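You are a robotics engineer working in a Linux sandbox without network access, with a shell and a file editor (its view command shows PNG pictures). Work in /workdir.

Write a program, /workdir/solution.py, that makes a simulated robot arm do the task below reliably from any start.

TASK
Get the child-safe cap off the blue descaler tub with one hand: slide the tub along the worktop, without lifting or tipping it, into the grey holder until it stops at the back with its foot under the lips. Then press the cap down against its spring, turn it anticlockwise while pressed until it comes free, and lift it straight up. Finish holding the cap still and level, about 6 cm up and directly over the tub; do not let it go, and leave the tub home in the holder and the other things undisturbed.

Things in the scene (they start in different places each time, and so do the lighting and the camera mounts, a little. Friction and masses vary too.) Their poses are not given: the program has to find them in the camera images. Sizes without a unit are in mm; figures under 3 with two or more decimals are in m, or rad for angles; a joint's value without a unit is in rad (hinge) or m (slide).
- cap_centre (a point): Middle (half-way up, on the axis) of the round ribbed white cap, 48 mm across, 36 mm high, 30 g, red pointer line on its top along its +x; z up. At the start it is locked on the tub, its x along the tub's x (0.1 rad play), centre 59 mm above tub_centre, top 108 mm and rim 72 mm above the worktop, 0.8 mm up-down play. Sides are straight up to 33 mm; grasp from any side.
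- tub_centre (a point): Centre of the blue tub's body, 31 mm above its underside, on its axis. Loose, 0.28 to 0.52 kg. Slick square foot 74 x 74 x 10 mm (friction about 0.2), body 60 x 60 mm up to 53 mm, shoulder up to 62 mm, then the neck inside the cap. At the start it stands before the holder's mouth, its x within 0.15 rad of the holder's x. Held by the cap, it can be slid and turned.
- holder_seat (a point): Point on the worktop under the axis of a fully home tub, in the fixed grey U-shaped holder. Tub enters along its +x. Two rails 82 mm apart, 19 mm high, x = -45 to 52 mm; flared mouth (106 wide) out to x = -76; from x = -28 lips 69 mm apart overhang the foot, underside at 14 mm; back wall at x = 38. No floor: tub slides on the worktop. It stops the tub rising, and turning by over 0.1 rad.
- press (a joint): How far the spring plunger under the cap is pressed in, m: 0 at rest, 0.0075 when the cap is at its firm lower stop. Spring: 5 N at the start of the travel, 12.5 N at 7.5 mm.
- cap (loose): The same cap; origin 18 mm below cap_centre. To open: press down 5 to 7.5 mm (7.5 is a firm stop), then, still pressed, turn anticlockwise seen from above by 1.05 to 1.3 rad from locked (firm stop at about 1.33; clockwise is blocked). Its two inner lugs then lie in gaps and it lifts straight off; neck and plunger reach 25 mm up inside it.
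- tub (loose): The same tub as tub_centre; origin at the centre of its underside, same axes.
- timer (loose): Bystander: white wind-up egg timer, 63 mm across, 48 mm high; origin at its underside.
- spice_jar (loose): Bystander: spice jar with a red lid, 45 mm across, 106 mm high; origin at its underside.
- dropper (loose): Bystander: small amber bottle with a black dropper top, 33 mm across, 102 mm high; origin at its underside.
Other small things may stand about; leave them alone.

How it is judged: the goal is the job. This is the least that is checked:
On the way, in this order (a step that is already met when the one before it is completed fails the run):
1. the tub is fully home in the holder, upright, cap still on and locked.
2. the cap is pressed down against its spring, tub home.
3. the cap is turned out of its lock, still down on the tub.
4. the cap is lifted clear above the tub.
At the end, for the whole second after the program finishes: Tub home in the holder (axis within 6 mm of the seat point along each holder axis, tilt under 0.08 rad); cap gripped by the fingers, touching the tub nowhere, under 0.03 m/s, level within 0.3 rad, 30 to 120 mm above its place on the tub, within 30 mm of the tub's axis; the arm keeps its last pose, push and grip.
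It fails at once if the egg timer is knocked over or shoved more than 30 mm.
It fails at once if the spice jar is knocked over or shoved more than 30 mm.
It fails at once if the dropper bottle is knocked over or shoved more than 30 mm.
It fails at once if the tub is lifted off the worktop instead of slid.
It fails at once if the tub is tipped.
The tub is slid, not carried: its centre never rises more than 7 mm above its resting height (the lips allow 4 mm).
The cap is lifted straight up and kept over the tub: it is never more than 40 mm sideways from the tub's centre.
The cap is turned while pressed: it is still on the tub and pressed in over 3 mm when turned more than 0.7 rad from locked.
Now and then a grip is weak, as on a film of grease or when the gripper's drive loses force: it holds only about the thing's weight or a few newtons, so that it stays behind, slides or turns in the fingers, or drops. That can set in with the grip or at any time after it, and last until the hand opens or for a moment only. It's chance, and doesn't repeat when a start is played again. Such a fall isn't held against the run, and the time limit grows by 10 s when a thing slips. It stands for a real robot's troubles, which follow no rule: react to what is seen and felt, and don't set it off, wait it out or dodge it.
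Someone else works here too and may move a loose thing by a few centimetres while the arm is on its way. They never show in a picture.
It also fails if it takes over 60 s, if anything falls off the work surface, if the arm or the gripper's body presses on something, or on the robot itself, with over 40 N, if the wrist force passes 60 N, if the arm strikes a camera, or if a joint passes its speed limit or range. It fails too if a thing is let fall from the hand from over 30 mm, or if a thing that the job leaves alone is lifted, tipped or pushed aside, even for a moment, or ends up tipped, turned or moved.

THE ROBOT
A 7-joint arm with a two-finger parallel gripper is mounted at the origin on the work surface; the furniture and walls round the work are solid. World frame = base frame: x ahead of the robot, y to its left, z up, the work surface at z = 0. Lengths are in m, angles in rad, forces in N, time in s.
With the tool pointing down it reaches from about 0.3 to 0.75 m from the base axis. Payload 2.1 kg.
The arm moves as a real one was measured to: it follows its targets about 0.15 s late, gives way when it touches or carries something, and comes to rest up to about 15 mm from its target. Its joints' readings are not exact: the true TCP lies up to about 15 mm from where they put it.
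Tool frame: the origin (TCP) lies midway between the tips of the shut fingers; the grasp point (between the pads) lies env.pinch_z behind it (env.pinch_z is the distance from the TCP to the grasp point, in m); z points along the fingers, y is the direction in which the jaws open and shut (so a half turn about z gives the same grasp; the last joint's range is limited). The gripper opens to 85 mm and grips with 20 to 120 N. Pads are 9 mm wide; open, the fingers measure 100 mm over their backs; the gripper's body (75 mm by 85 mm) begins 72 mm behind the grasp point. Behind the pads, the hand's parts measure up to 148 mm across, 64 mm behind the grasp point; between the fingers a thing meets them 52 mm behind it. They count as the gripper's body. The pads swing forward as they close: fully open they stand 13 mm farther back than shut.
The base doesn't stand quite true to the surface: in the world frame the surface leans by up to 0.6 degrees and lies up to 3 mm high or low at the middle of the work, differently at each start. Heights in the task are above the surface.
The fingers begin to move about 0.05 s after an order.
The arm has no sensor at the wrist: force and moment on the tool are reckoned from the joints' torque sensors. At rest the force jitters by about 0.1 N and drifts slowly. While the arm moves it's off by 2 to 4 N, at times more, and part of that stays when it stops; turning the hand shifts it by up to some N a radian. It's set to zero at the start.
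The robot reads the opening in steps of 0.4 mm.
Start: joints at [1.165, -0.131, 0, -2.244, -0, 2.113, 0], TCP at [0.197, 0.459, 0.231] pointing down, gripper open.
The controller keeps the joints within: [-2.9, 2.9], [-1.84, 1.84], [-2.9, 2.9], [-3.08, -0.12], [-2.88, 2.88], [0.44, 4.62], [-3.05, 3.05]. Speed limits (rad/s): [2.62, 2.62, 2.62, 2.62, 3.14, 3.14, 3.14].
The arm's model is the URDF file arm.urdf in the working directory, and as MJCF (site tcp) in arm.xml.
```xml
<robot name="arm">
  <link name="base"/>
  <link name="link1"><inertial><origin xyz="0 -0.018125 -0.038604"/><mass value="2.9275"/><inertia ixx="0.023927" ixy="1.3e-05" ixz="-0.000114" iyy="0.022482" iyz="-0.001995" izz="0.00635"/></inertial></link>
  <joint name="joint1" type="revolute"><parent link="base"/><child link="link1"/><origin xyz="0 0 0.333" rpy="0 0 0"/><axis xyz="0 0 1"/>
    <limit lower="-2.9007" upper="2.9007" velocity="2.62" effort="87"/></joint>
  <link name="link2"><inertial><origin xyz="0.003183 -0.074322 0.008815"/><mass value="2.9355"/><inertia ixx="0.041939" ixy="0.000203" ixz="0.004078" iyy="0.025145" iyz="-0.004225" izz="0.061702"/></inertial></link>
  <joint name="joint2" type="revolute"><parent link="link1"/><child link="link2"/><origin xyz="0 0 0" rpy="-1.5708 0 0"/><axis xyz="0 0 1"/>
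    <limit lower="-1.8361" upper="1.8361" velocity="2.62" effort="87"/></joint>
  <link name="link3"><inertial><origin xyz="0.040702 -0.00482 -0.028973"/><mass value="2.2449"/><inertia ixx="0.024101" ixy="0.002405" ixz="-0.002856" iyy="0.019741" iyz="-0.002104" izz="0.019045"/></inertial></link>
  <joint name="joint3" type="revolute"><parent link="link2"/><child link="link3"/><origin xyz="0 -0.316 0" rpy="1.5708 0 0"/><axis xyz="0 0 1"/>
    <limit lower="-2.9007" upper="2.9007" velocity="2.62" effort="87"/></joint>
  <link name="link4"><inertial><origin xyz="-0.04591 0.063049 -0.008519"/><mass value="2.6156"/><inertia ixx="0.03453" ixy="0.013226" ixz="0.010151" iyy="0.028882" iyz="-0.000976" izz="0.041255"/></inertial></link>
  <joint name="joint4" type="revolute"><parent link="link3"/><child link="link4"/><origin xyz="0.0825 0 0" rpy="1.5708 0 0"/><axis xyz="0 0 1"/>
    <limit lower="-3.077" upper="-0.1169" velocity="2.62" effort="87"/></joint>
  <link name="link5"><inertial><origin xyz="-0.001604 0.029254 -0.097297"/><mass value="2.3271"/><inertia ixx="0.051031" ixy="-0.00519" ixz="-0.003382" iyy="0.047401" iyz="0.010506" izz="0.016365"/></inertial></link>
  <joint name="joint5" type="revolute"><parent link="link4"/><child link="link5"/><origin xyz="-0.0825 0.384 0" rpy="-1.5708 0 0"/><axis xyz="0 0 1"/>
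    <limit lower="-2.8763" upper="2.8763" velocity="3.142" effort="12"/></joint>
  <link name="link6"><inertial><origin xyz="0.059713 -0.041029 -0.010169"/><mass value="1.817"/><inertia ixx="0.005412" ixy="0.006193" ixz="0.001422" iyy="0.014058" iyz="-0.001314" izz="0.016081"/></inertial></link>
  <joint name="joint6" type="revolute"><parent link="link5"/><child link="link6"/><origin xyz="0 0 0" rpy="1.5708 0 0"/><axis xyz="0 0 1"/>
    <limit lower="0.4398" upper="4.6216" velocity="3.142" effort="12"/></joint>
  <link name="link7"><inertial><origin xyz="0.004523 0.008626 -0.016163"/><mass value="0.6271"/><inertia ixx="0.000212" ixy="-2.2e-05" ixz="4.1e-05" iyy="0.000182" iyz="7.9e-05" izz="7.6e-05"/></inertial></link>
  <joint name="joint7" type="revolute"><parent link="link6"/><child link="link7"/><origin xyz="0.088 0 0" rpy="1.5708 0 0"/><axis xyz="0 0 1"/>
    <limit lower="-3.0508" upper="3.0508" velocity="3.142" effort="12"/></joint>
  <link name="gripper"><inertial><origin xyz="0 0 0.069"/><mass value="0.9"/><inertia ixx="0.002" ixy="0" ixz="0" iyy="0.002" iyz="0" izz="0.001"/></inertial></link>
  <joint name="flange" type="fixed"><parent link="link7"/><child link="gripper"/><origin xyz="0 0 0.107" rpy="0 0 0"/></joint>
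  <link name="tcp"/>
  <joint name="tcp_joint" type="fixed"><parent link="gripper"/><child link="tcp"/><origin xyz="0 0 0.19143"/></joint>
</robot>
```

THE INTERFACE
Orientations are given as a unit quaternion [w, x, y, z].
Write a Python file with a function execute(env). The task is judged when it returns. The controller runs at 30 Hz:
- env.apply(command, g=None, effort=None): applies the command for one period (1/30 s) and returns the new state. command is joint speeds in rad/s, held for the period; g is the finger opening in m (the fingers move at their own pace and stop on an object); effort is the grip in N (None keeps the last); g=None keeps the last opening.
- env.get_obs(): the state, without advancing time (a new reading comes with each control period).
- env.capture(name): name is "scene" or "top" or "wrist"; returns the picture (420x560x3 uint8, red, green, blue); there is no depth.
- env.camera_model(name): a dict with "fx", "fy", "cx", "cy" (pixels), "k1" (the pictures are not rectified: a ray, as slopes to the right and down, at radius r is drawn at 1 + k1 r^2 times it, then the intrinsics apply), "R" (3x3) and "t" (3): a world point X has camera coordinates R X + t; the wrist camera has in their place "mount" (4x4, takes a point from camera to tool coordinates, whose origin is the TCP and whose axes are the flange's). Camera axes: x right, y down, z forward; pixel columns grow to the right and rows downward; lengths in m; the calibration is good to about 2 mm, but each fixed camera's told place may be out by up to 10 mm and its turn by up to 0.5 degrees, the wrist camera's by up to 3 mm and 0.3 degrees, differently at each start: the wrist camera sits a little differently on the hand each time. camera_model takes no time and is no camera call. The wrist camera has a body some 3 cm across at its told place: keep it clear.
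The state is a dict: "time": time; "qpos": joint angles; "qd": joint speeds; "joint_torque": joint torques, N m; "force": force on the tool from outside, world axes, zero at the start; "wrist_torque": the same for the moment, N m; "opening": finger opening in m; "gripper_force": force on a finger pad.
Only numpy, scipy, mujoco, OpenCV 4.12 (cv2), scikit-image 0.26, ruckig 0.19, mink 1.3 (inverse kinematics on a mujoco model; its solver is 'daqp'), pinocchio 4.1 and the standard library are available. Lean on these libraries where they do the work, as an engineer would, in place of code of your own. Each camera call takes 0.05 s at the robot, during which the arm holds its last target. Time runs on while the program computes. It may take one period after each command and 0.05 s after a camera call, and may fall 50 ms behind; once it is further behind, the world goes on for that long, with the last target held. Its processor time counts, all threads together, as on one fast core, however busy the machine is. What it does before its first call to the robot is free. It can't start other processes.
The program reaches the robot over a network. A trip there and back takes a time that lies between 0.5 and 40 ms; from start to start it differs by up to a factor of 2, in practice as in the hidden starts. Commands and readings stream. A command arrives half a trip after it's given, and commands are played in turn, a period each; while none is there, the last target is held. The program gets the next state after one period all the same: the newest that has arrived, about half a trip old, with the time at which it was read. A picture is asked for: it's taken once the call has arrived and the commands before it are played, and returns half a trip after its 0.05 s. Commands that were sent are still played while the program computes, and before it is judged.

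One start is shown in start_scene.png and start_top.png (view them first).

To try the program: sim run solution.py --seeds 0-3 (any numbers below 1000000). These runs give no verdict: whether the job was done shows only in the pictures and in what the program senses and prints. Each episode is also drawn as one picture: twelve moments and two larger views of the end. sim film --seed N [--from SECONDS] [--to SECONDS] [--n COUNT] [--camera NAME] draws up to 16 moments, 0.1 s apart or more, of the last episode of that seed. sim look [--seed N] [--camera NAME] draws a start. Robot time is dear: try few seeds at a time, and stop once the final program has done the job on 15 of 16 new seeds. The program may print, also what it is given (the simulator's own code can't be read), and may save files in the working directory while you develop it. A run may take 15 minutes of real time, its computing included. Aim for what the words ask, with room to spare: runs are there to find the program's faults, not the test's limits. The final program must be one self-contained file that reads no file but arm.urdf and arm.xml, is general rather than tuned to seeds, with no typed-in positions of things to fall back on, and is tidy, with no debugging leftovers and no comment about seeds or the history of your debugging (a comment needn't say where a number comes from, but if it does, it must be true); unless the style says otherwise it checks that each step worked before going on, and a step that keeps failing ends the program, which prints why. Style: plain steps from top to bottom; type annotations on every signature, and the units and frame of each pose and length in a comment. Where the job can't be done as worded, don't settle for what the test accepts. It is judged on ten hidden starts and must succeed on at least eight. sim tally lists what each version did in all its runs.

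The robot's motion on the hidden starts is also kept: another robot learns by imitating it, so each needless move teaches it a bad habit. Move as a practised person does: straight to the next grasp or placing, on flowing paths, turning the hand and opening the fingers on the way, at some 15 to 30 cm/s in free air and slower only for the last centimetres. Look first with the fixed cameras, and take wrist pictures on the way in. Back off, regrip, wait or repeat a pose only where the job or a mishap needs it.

View /workdir/start_scene.png

View /workdir/start_top.png

```bash
cd /workdir; ls -la; cat arm.xml; sim --help; sim run --help; sim look --help; sim film --help; nproc; python -V
```

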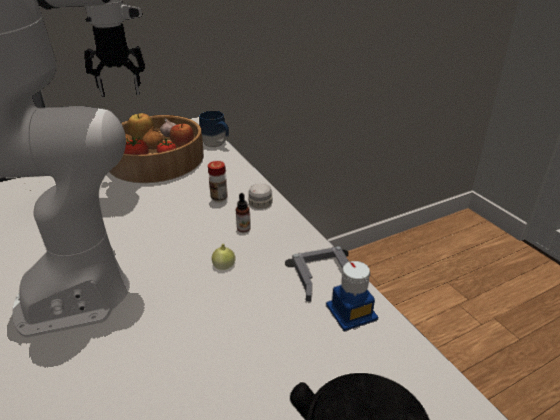

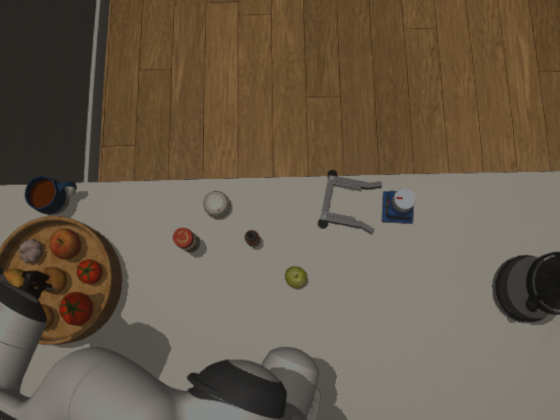

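```text
total 660
drwxr-xr-x  3 agent agent   4096 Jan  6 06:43 .
drwxr-xr-x 23 root  root    4096 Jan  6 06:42 ..
-rw-r--r--  1 agent agent   3549 Jan  1  1970 arm.urdf
-rw-r--r--  1 agent agent   2522 Jan  1  1970 arm.xml
drwxr-xr-x  2 agent agent   4096 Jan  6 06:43 pics
-rw-r--r--  1 agent agent 379711 Jan  1  1970 start_scene.png
-rw-r--r--  1 agent agent 270618 Jan  1  1970 start_top.png
<mujoco model="arm">
  <compiler angle="radian" eulerseq="XYZ"/>
  <worldbody>
    <body name="link1" pos="0 0 0.333" euler="0 0 0">
      <joint name="joint1" axis="0 0 1" range="-2.9007 2.9007" armature="0.135"/>
      <inertial pos="0 -0.018125 -0.038604" mass="2.9275" fullinertia="0.023927 0.022482 0.00635 1.3e-05 -0.000114 -0.001995"/>
      <body name="link2" pos="0 0 0" euler="-1.5708 0 0">
        <joint name="joint2" axis="0 0 1" range="-1.8361 1.8361" armature="0.271"/>
        <inertial pos="0.003183 -0.074322 0.008815" mass="2.9355" fullinertia="0.041939 0.025145 0.061702 0.000203 0.004078 -0.004225"/>
        <body name="link3" pos="0 -0.316 0" euler="1.5708 0 0">
          <joint name="joint3" axis="0 0 1" range="-2.9007 2.9007" armature="0.0984"/>
          <inertial pos="0.040702 -0.00482 -0.028973" mass="2.2449" fullinertia="0.024101 0.019741 0.019045 0.002405 -0.002856 -0.002104"/>
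          <body name="link4" pos="0.0825 0 0" euler="1.5708 0 0">
            <joint name="joint4" axis="0 0 1" range="-3.077 -0.1169" armature="0.0771"/>
            <inertial pos="-0.04591 0.063049 -0.008519" mass="2.6156" fullinertia="0.03453 0.028882 0.041255 0.013226 0.010151 -0.000976"/>
            <body name="link5" pos="-0.0825 0.384 0" euler="-1.5708 0 0">
              <joint name="joint5" axis="0 0 1" range="-2.8763 2.8763" armature="0.0378"/>
              <inertial pos="-0.001604 0.029254 -0.097297" mass="2.3271" fullinertia="0.051031 0.047401 0.016365 -0.00519 -0.003382 0.010506"/>
              <body name="link6" pos="0 0 0" euler="1.5708 0 0">
                <joint name="joint6" axis="0 0 1" range="0.4398 4.6216" armature="0.0402"/>
                <inertial pos="0.059713 -0.041029 -0.010169" mass="1.817" fullinertia="0.005412 0.014058 0.016081 0.006193 0.001422 -0.001314"/>
                <body name="link7" pos="0.088 0 0" euler="1.5708 0 0">
                  <joint name="joint7" axis="0 0 1" range="-3.0508 3.0508" armature="0.0228"/>
                  <inertial pos="0.004523 0.008626 -0.016163" mass="0.6271" fullinertia="0.000212 0.000182 7.6e-05 -2.2e-05 4.1e-05 7.9e-05"/>
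                  <body name="gripper" pos="0 0 0.107" euler="0 0 0">
                    <inertial pos="0 0 0.069" mass="0.9" diaginertia="0.002 0.002 0.001"/>
                    <site name="tcp" pos="0 0 0.19143"/>
                  </body>
                </body>
              </body>
            </body>
          </body>
        </body>
      </body>
    </body>
  </worldbody>
</mujoco>usage: sim [-h] {run,look,film,tally} ...

positional arguments:
  {run,look,film,tally}

options:
  -h, --help            show this help message and exit
usage: sim run [-h] [--seeds SEEDS] [--film] program

positional arguments:
  program

options:
  -h, --help     show this help message and exit
  --seeds SEEDS
  --film
usage: sim look [-h] [--seed SEED] [--camera CAMERA]

options:
  -h, --help       show this help message and exit
  --seed SEED
  --camera CAMERA
usage: sim film [-h] [--seed SEED] [--from START] [--to STOP] [--n N]
                [--camera CAMERA]

options:
  -h, --help       show this help message and exit
  --seed SEED
  --from START
  --to STOP
  --n N
  --camera CAMERA
4
Python 3.13.15
```

```bash
cd /workdir; for s in 0 1 2 3 4 5; do sim look --seed $s; done; ls pics; sim look --seed 0 --camera wrist; sim look --seed 0 --camera top; ls pics; sim tally
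```

```text
picture: /workdir/pics/look_1.png
picture: /workdir/pics/look_2.png
picture: /workdir/pics/look_3.png
picture: /workdir/pics/look_4.png
picture: /workdir/pics/look_5.png
picture: /workdir/pics/look_6.png
look_1.png
look_2.png
look_3.png
look_4.png
look_5.png
look_6.png
picture: /workdir/pics/look_7.png
picture: /workdir/pics/look_8.png
look_1.png
look_2.png
look_3.png
look_4.png
look_5.png
look_6.png
look_7.png
look_8.png
no runs yet
```

```bash
cd /workdir; python -c "
import cv2,numpy as np
im=[cv2.imread(f'pics/look_{i}.png') for i in range(1,9)]
print([i.shape for i in im])
"
```

View /workdir/pics/look_1.png

View /workdir/pics/look_7.png

```text
[(420, 560, 3), (420, 560, 3), (420, 560, 3), (420, 560, 3), (420, 560, 3), (420, 560, 3), (420, 560, 3), (420, 560, 3)]
```

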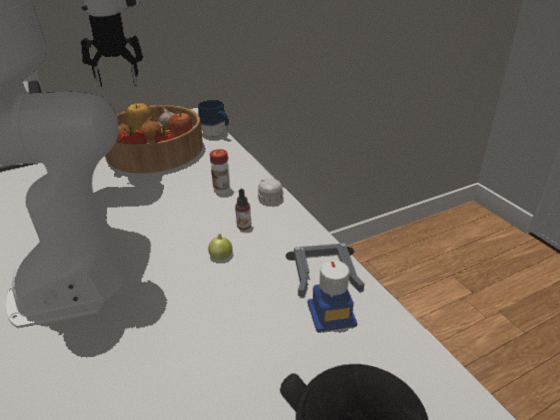

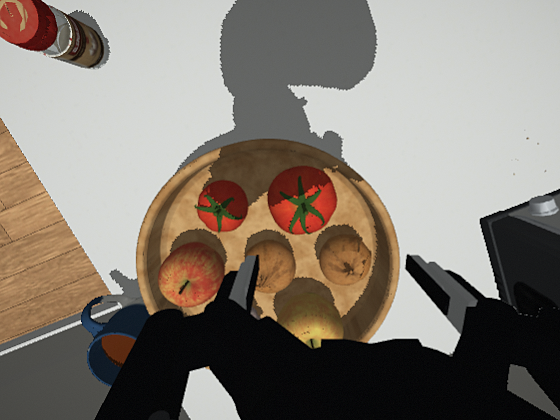

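```bash
cd /workdir; mkdir -p dev data; for s in 1 2 3 4 5 6 7 8 9 10 11 12; do sim look --seed $s --camera top; done >/dev/null; python -c "
import cv2,numpy as np
im=[cv2.imread(f'pics/look_{i}.png') for i in range(1,7)]
cv2.imwrite('dev/a.png',np.vstack([np.hstack(im[:3]),np.hstack(im[3:])]))
im=[cv2.imread(f'pics/look_{i}.png') for i in range(9,21)]
cv2.imwrite('dev/b.png',np.vstack([np.hstack(im[i:i+3]) for i in (0,3,6,9)]))
"
cat > dev/probe0.py <<'E'
import numpy as np, pickle, time, os
def execute(env):
    d={n:env.camera_model(n) for n in ('scene','top','wrist')}
    print(d, env.pinch_z, env.get_obs(), [a for a in dir(env) if a[0]!='_'])
    ims={n:env.capture(n) for n in d}
    print(env.get_obs()['time'])
    pickle.dump((d,ims,env.get_obs()),open(f'data/p0_{len(os.listdir("data"))}.pkl','wb'))
E
sim run dev/probe0.py --seeds 0
```

View /workdir/dev/a.png

View /workdir/dev/b.png

```text
seed 0: ran (1.46 s)
  peaks (forces smoothed over 0.04 s; joint_speed as a share of its limit): {'wrist_N': 0.04, 'joint_speed': 0.0}
  printed:
    {'scene': {'fx': 453.73537266648003, 'fy': 453.73537266648003, 'cx': 274.2046346027275, 'cy': 211.10176172450042, 'k1': -0.060095748473778465, 'R': array([[ 0.89293113, -0.44901252, -0.03258464],
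           [-0.27417283, -0.48497049, -0.83044138],
           [ 0.35707599,  0.75046078, -0.55615228]]), 't': array([-0.3718432 ,  0.15162486,  0.90590951])}, 'top': {'fx': 586.0538154111775, 'fy': 586.0538154111775, 'cx': 288.03060195708923, 'cy': 211.42864576349683, 'k1': -0.13889103167736216, 'R': array([[-3.20630618e-04, -9.99673974e-01, -2.55312207e-02],
           [-9.81868242e-01,  5.15452484e-03, -1.89494555e-01],
           [ 1.89564376e-01,  2.50075370e-02, -9.81549780e-01]]), 't': array([-0.02571669,  0.42766329,  1.31975066])}, 'wrist': {'fx': 294.9333268112389, 'fy': 294.9333268112389, 'cx': 288.143883531158, 'cy': 207.06263762207146, 'k1': -0.0015114180937117717, 'mount': array([[ 7.98285467e-04,  9.65706815e-01,  2.59633799e-01,
            -7.23396036e-02],
           [-9.99999676e-01,  7.43345336e-04,  3.09788445e-04,
             2.56770990e-02],
           [ 1.06167239e-04, -2.59633962e-01,  9.65707096e-01,
            -1.73321566e-01],
           [ 0.00000000e+00,  0.00000000e+00,  0.00000000e+00,
             1.00000000e+00]])}} 0.0187 {'time': 0.0, 'qpos': array([ 1.16499846e+00, -1.28352553e-01,  2.99675578e-06, -2.24333283e+00,
            1.10109700e-08,  2.11274932e+00,  2.47082521e-06]), 'qd': array([-0.00154317, -0.00114351, -0.00145021, -0.00047558,  0.00043987,
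            0.00245886,  0.00029703]), 'joint_torque': array([ -0.12310647, -27.18653244,  -0.16972667,  23.37923586,
             0.6715023 ,   2.45230231,  -0.04185535]), 'force': array([0., 0., 0.]), 'wrist_torque': array([-0.00172107, -0.00111325, -0.00258876]), 'gripper_force': 0.0, 'opening': 0.08543200000000001} ['IKError', 'apply', 'camera_model', 'capture', 'get_obs', 'pinch_z']
    0.1583
1 run
```

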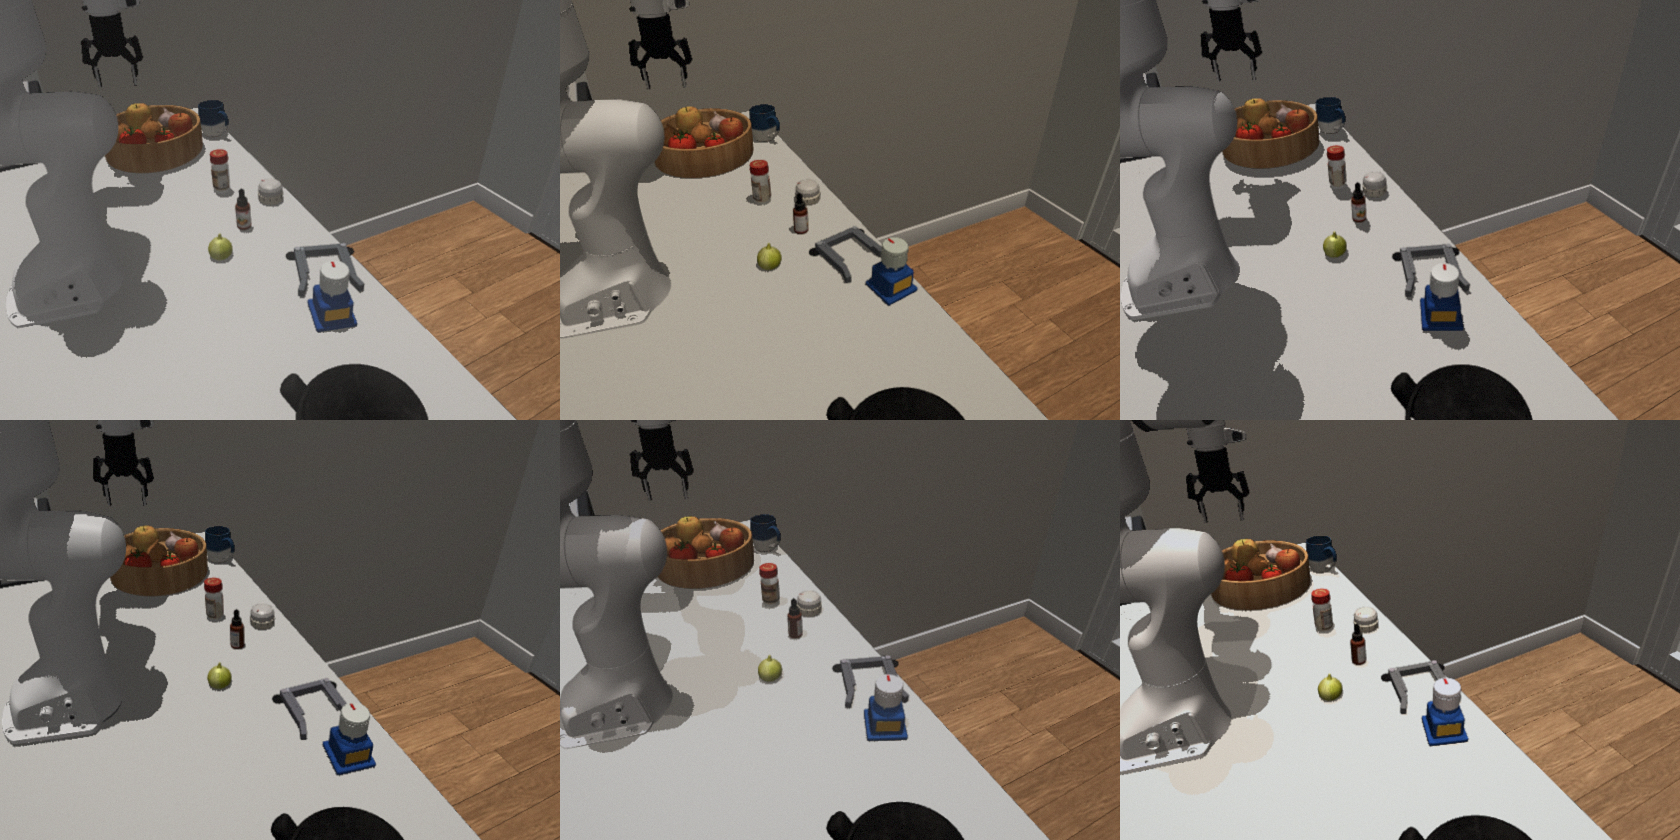

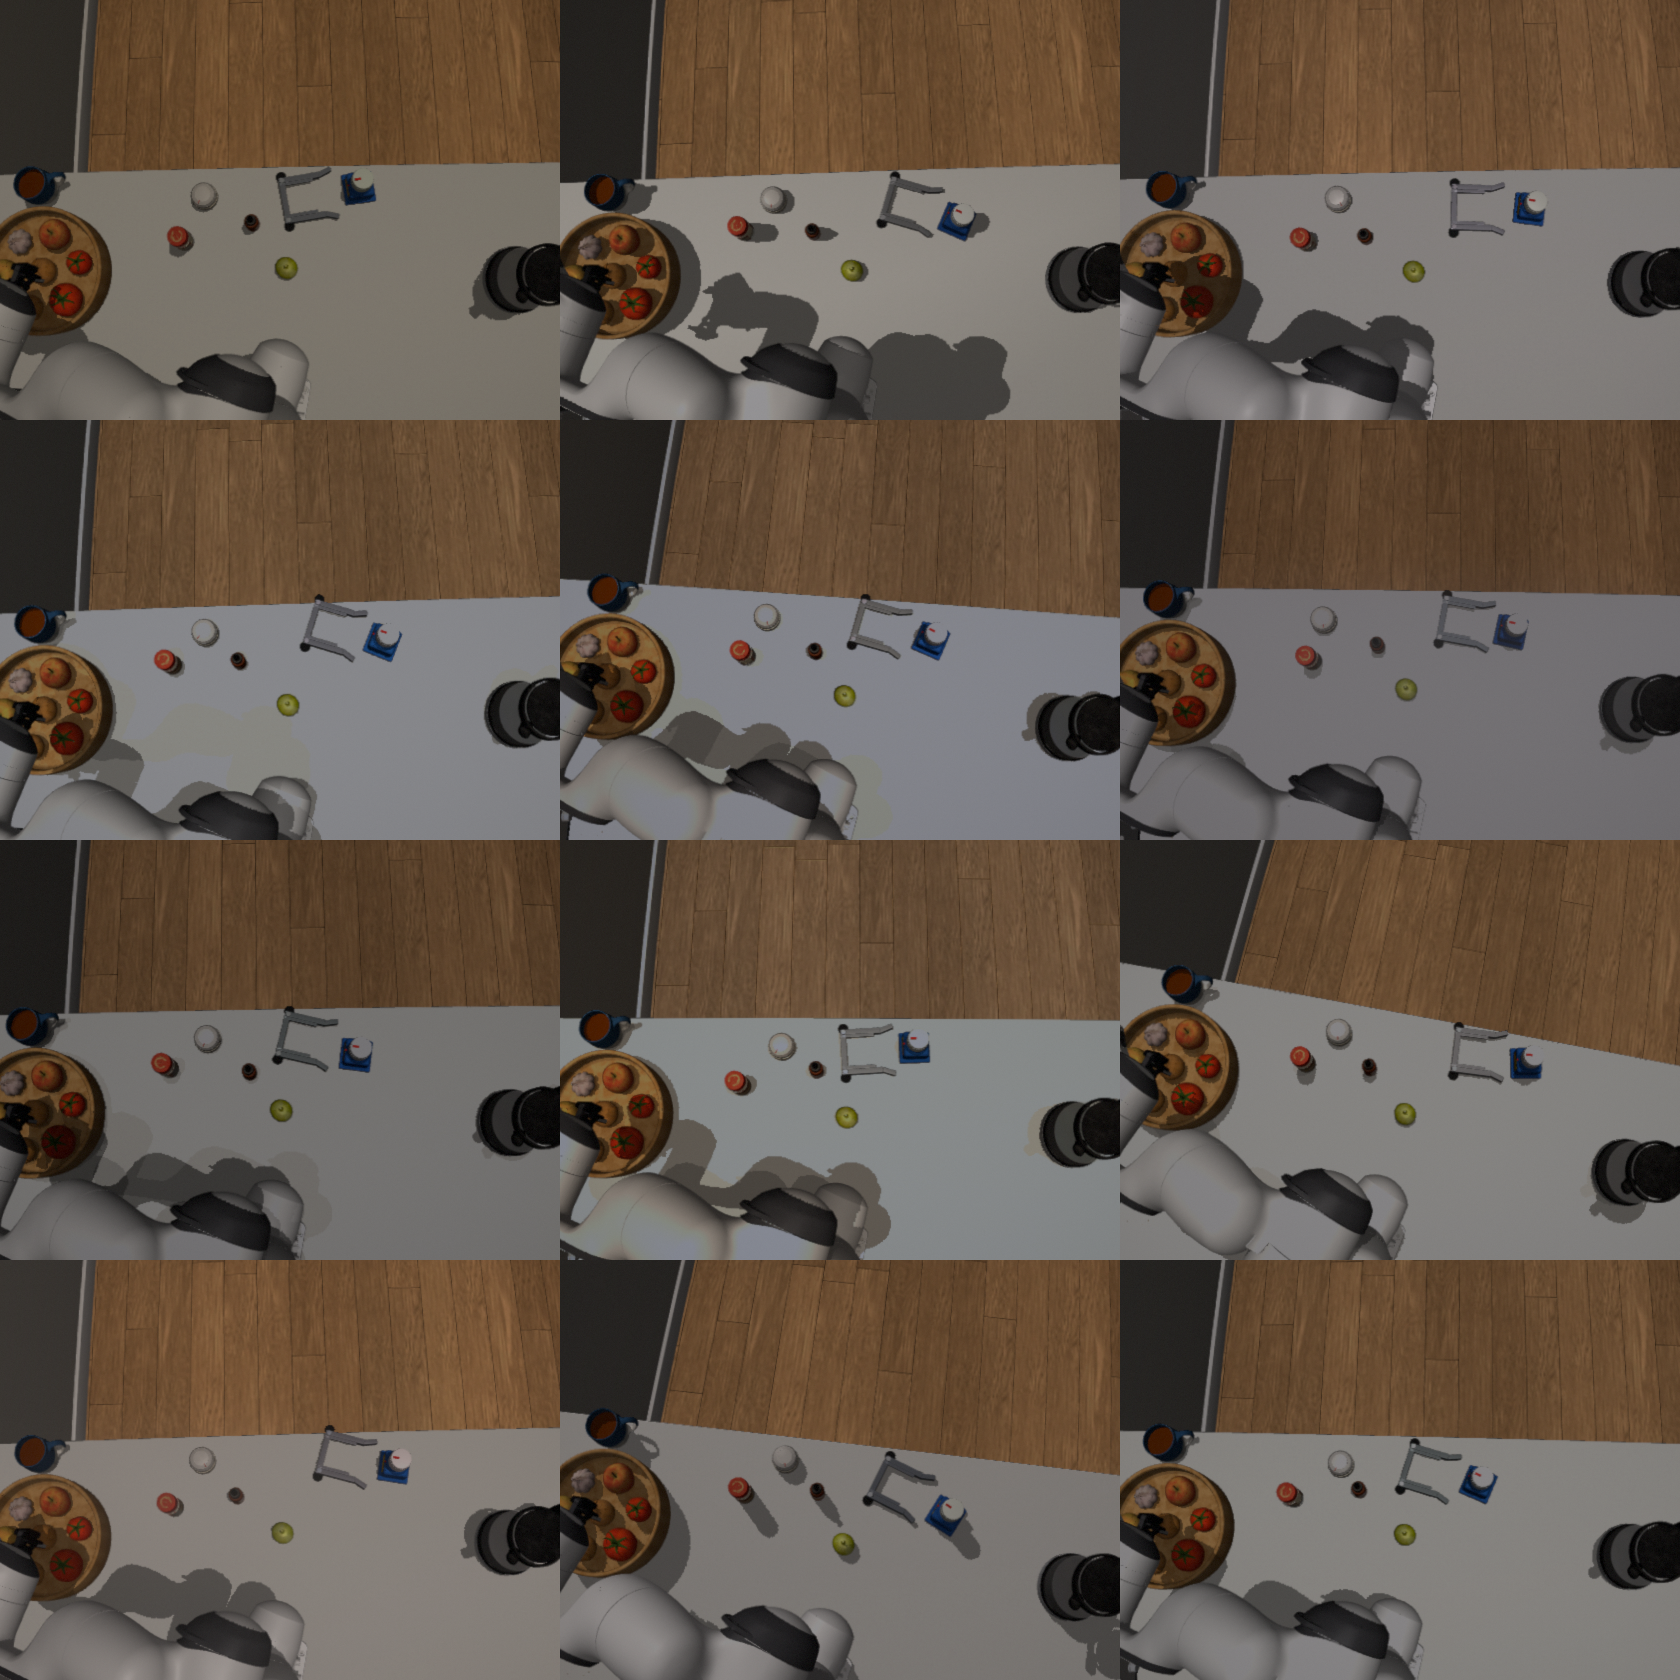

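```bash
cd /workdir; cat > dev/probe1.py <<'E'
import numpy as np, pickle, time, os, mujoco, cv2
from scipy.spatial.transform import Rotation as Rot
m=mujoco.MjModel.from_xml_path('arm.xml'); d=mujoco.MjData(m)
def fk(q):
    d.qpos[:]=q; mujoco.mj_kinematics(m,d); mujoco.mj_comPos(m,d)
    J=np.zeros((6,7)); mujoco.mj_jacSite(m,d,J[:3],J[3:],0)
    return d.site_xpos[0].copy(), d.site_xmat[0].reshape(3,3).copy(), J
def down(y): return Rot.from_euler('z',y).as_matrix()@np.diag([1,-1,-1.])
def ik(q,p,R):
    q=q.copy()
    for i in range(20):
        a,B,J=fk(q); e=np.r_[p-a,Rot.from_matrix(R@B.T).as_rotvec()]
        k=[0,1,3,4,5,6]; q[k]+=np.linalg.solve(J[:,k],e)
        if np.abs(e).max()<1e-6: break
    return q
def execute(env):
    cams={n:env.camera_model(n) for n in ('scene','top','wrist')}
    log=[];pics=[]
    def cap(n,tag=''):
        o0=env.get_obs(); im=env.capture(n); pics.append((n,tag,im,o0,env.get_obs())); return im
    im=cap('top').astype(int); cap('scene')
    mk=((im[...,2]>1.8*im[...,0]+10)&(im[...,2]>1.3*im[...,1])); mk[:,:250]=0
    v,u=np.nonzero(mk); c=cams['top']
    r=np.array([(u.mean()-c['cx'])/c['fx'],(v.mean()-c['cy'])/c['fy'],1]); r[:2]/=1+c['k1']*(r[:2]@r[:2])
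    o=-c['R'].T@c['t']; r=c['R'].T@r; P=o+r*(0.02-o[2])/r[2]; print(P)
    S={'q':env.get_obs()['qpos'].copy()}
    def step(q):
        ob=env.apply((q-S['q'])*30); S['q']=q; log.append((q,ob))
    def move(p,y,T,every=0):
        p0,R0,_=fk(S['q']); y0=np.arctan2(R0[1,0],R0[0,0]); n=int(T*30)
        for i in range(1,n+1):
            s=i/n; s=s**3*(10-15*s+6*s*s)
            step(ik(S['q'],p0+(np.array(p)-p0)*s,down(y0+(y-y0)*s)))
            if every and i%every==0 and i>n/2: cap('wrist','mv')
    def wait(T):
        for i in range(int(T*30)): step(S['q'])
    Y=-1.57
    move([P[0],P[1],0.2],Y,4,8); wait(.7); cap('wrist','hover')
    move([P[0],P[1],0.135],Y,1,5); wait(.7); cap('wrist','low')
    move([P[0],P[1]+.15,0.135],Y,2); wait(.7); cap('wrist','low2'); cap('scene'); cap('top')
    move([P[0],P[1]+.15,0.125],Y,1); wait(.5)
    move([P[0],P[1]+.15,0.125],Y+1.2,1.5); wait(.5); cap('wrist','turn')
    move([P[0],P[1]+.06,0.07],Y+1.2,.01*0+2) if False else None
    move([P[0],P[1]+.15,0.185],Y+1.2,1); wait(.5); cap('wrist','up')
    pickle.dump((cams,pics,log),open(f'data/p1_{len(os.listdir("data"))}.pkl','wb'))
E
sim run dev/probe1.py --seeds 0; ls data; python -c "import matplotlib; print(matplotlib.__version__)"
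```

```text
seed 0: ran (16.44 s)
  peaks (forces smoothed over 0.04 s; joint_speed as a share of its limit): {'wrist_N': 2.09, 'joint_speed': 0.46}
  printed:
    [ 0.37595384 -0.28540244  0.02      ]
seed 0 drawn, picture: /workdir/pics/film_2_0.png
1 run
p0_0.pkl
p1_1.pkl
Traceback (most recent call last):
  File "<string>", line 1, in <module>
    import matplotlib; print(matplotlib.__version__)
    ^^^^^^^^^^^^^^^^^
ModuleNotFoundError: No module named 'matplotlib'
```

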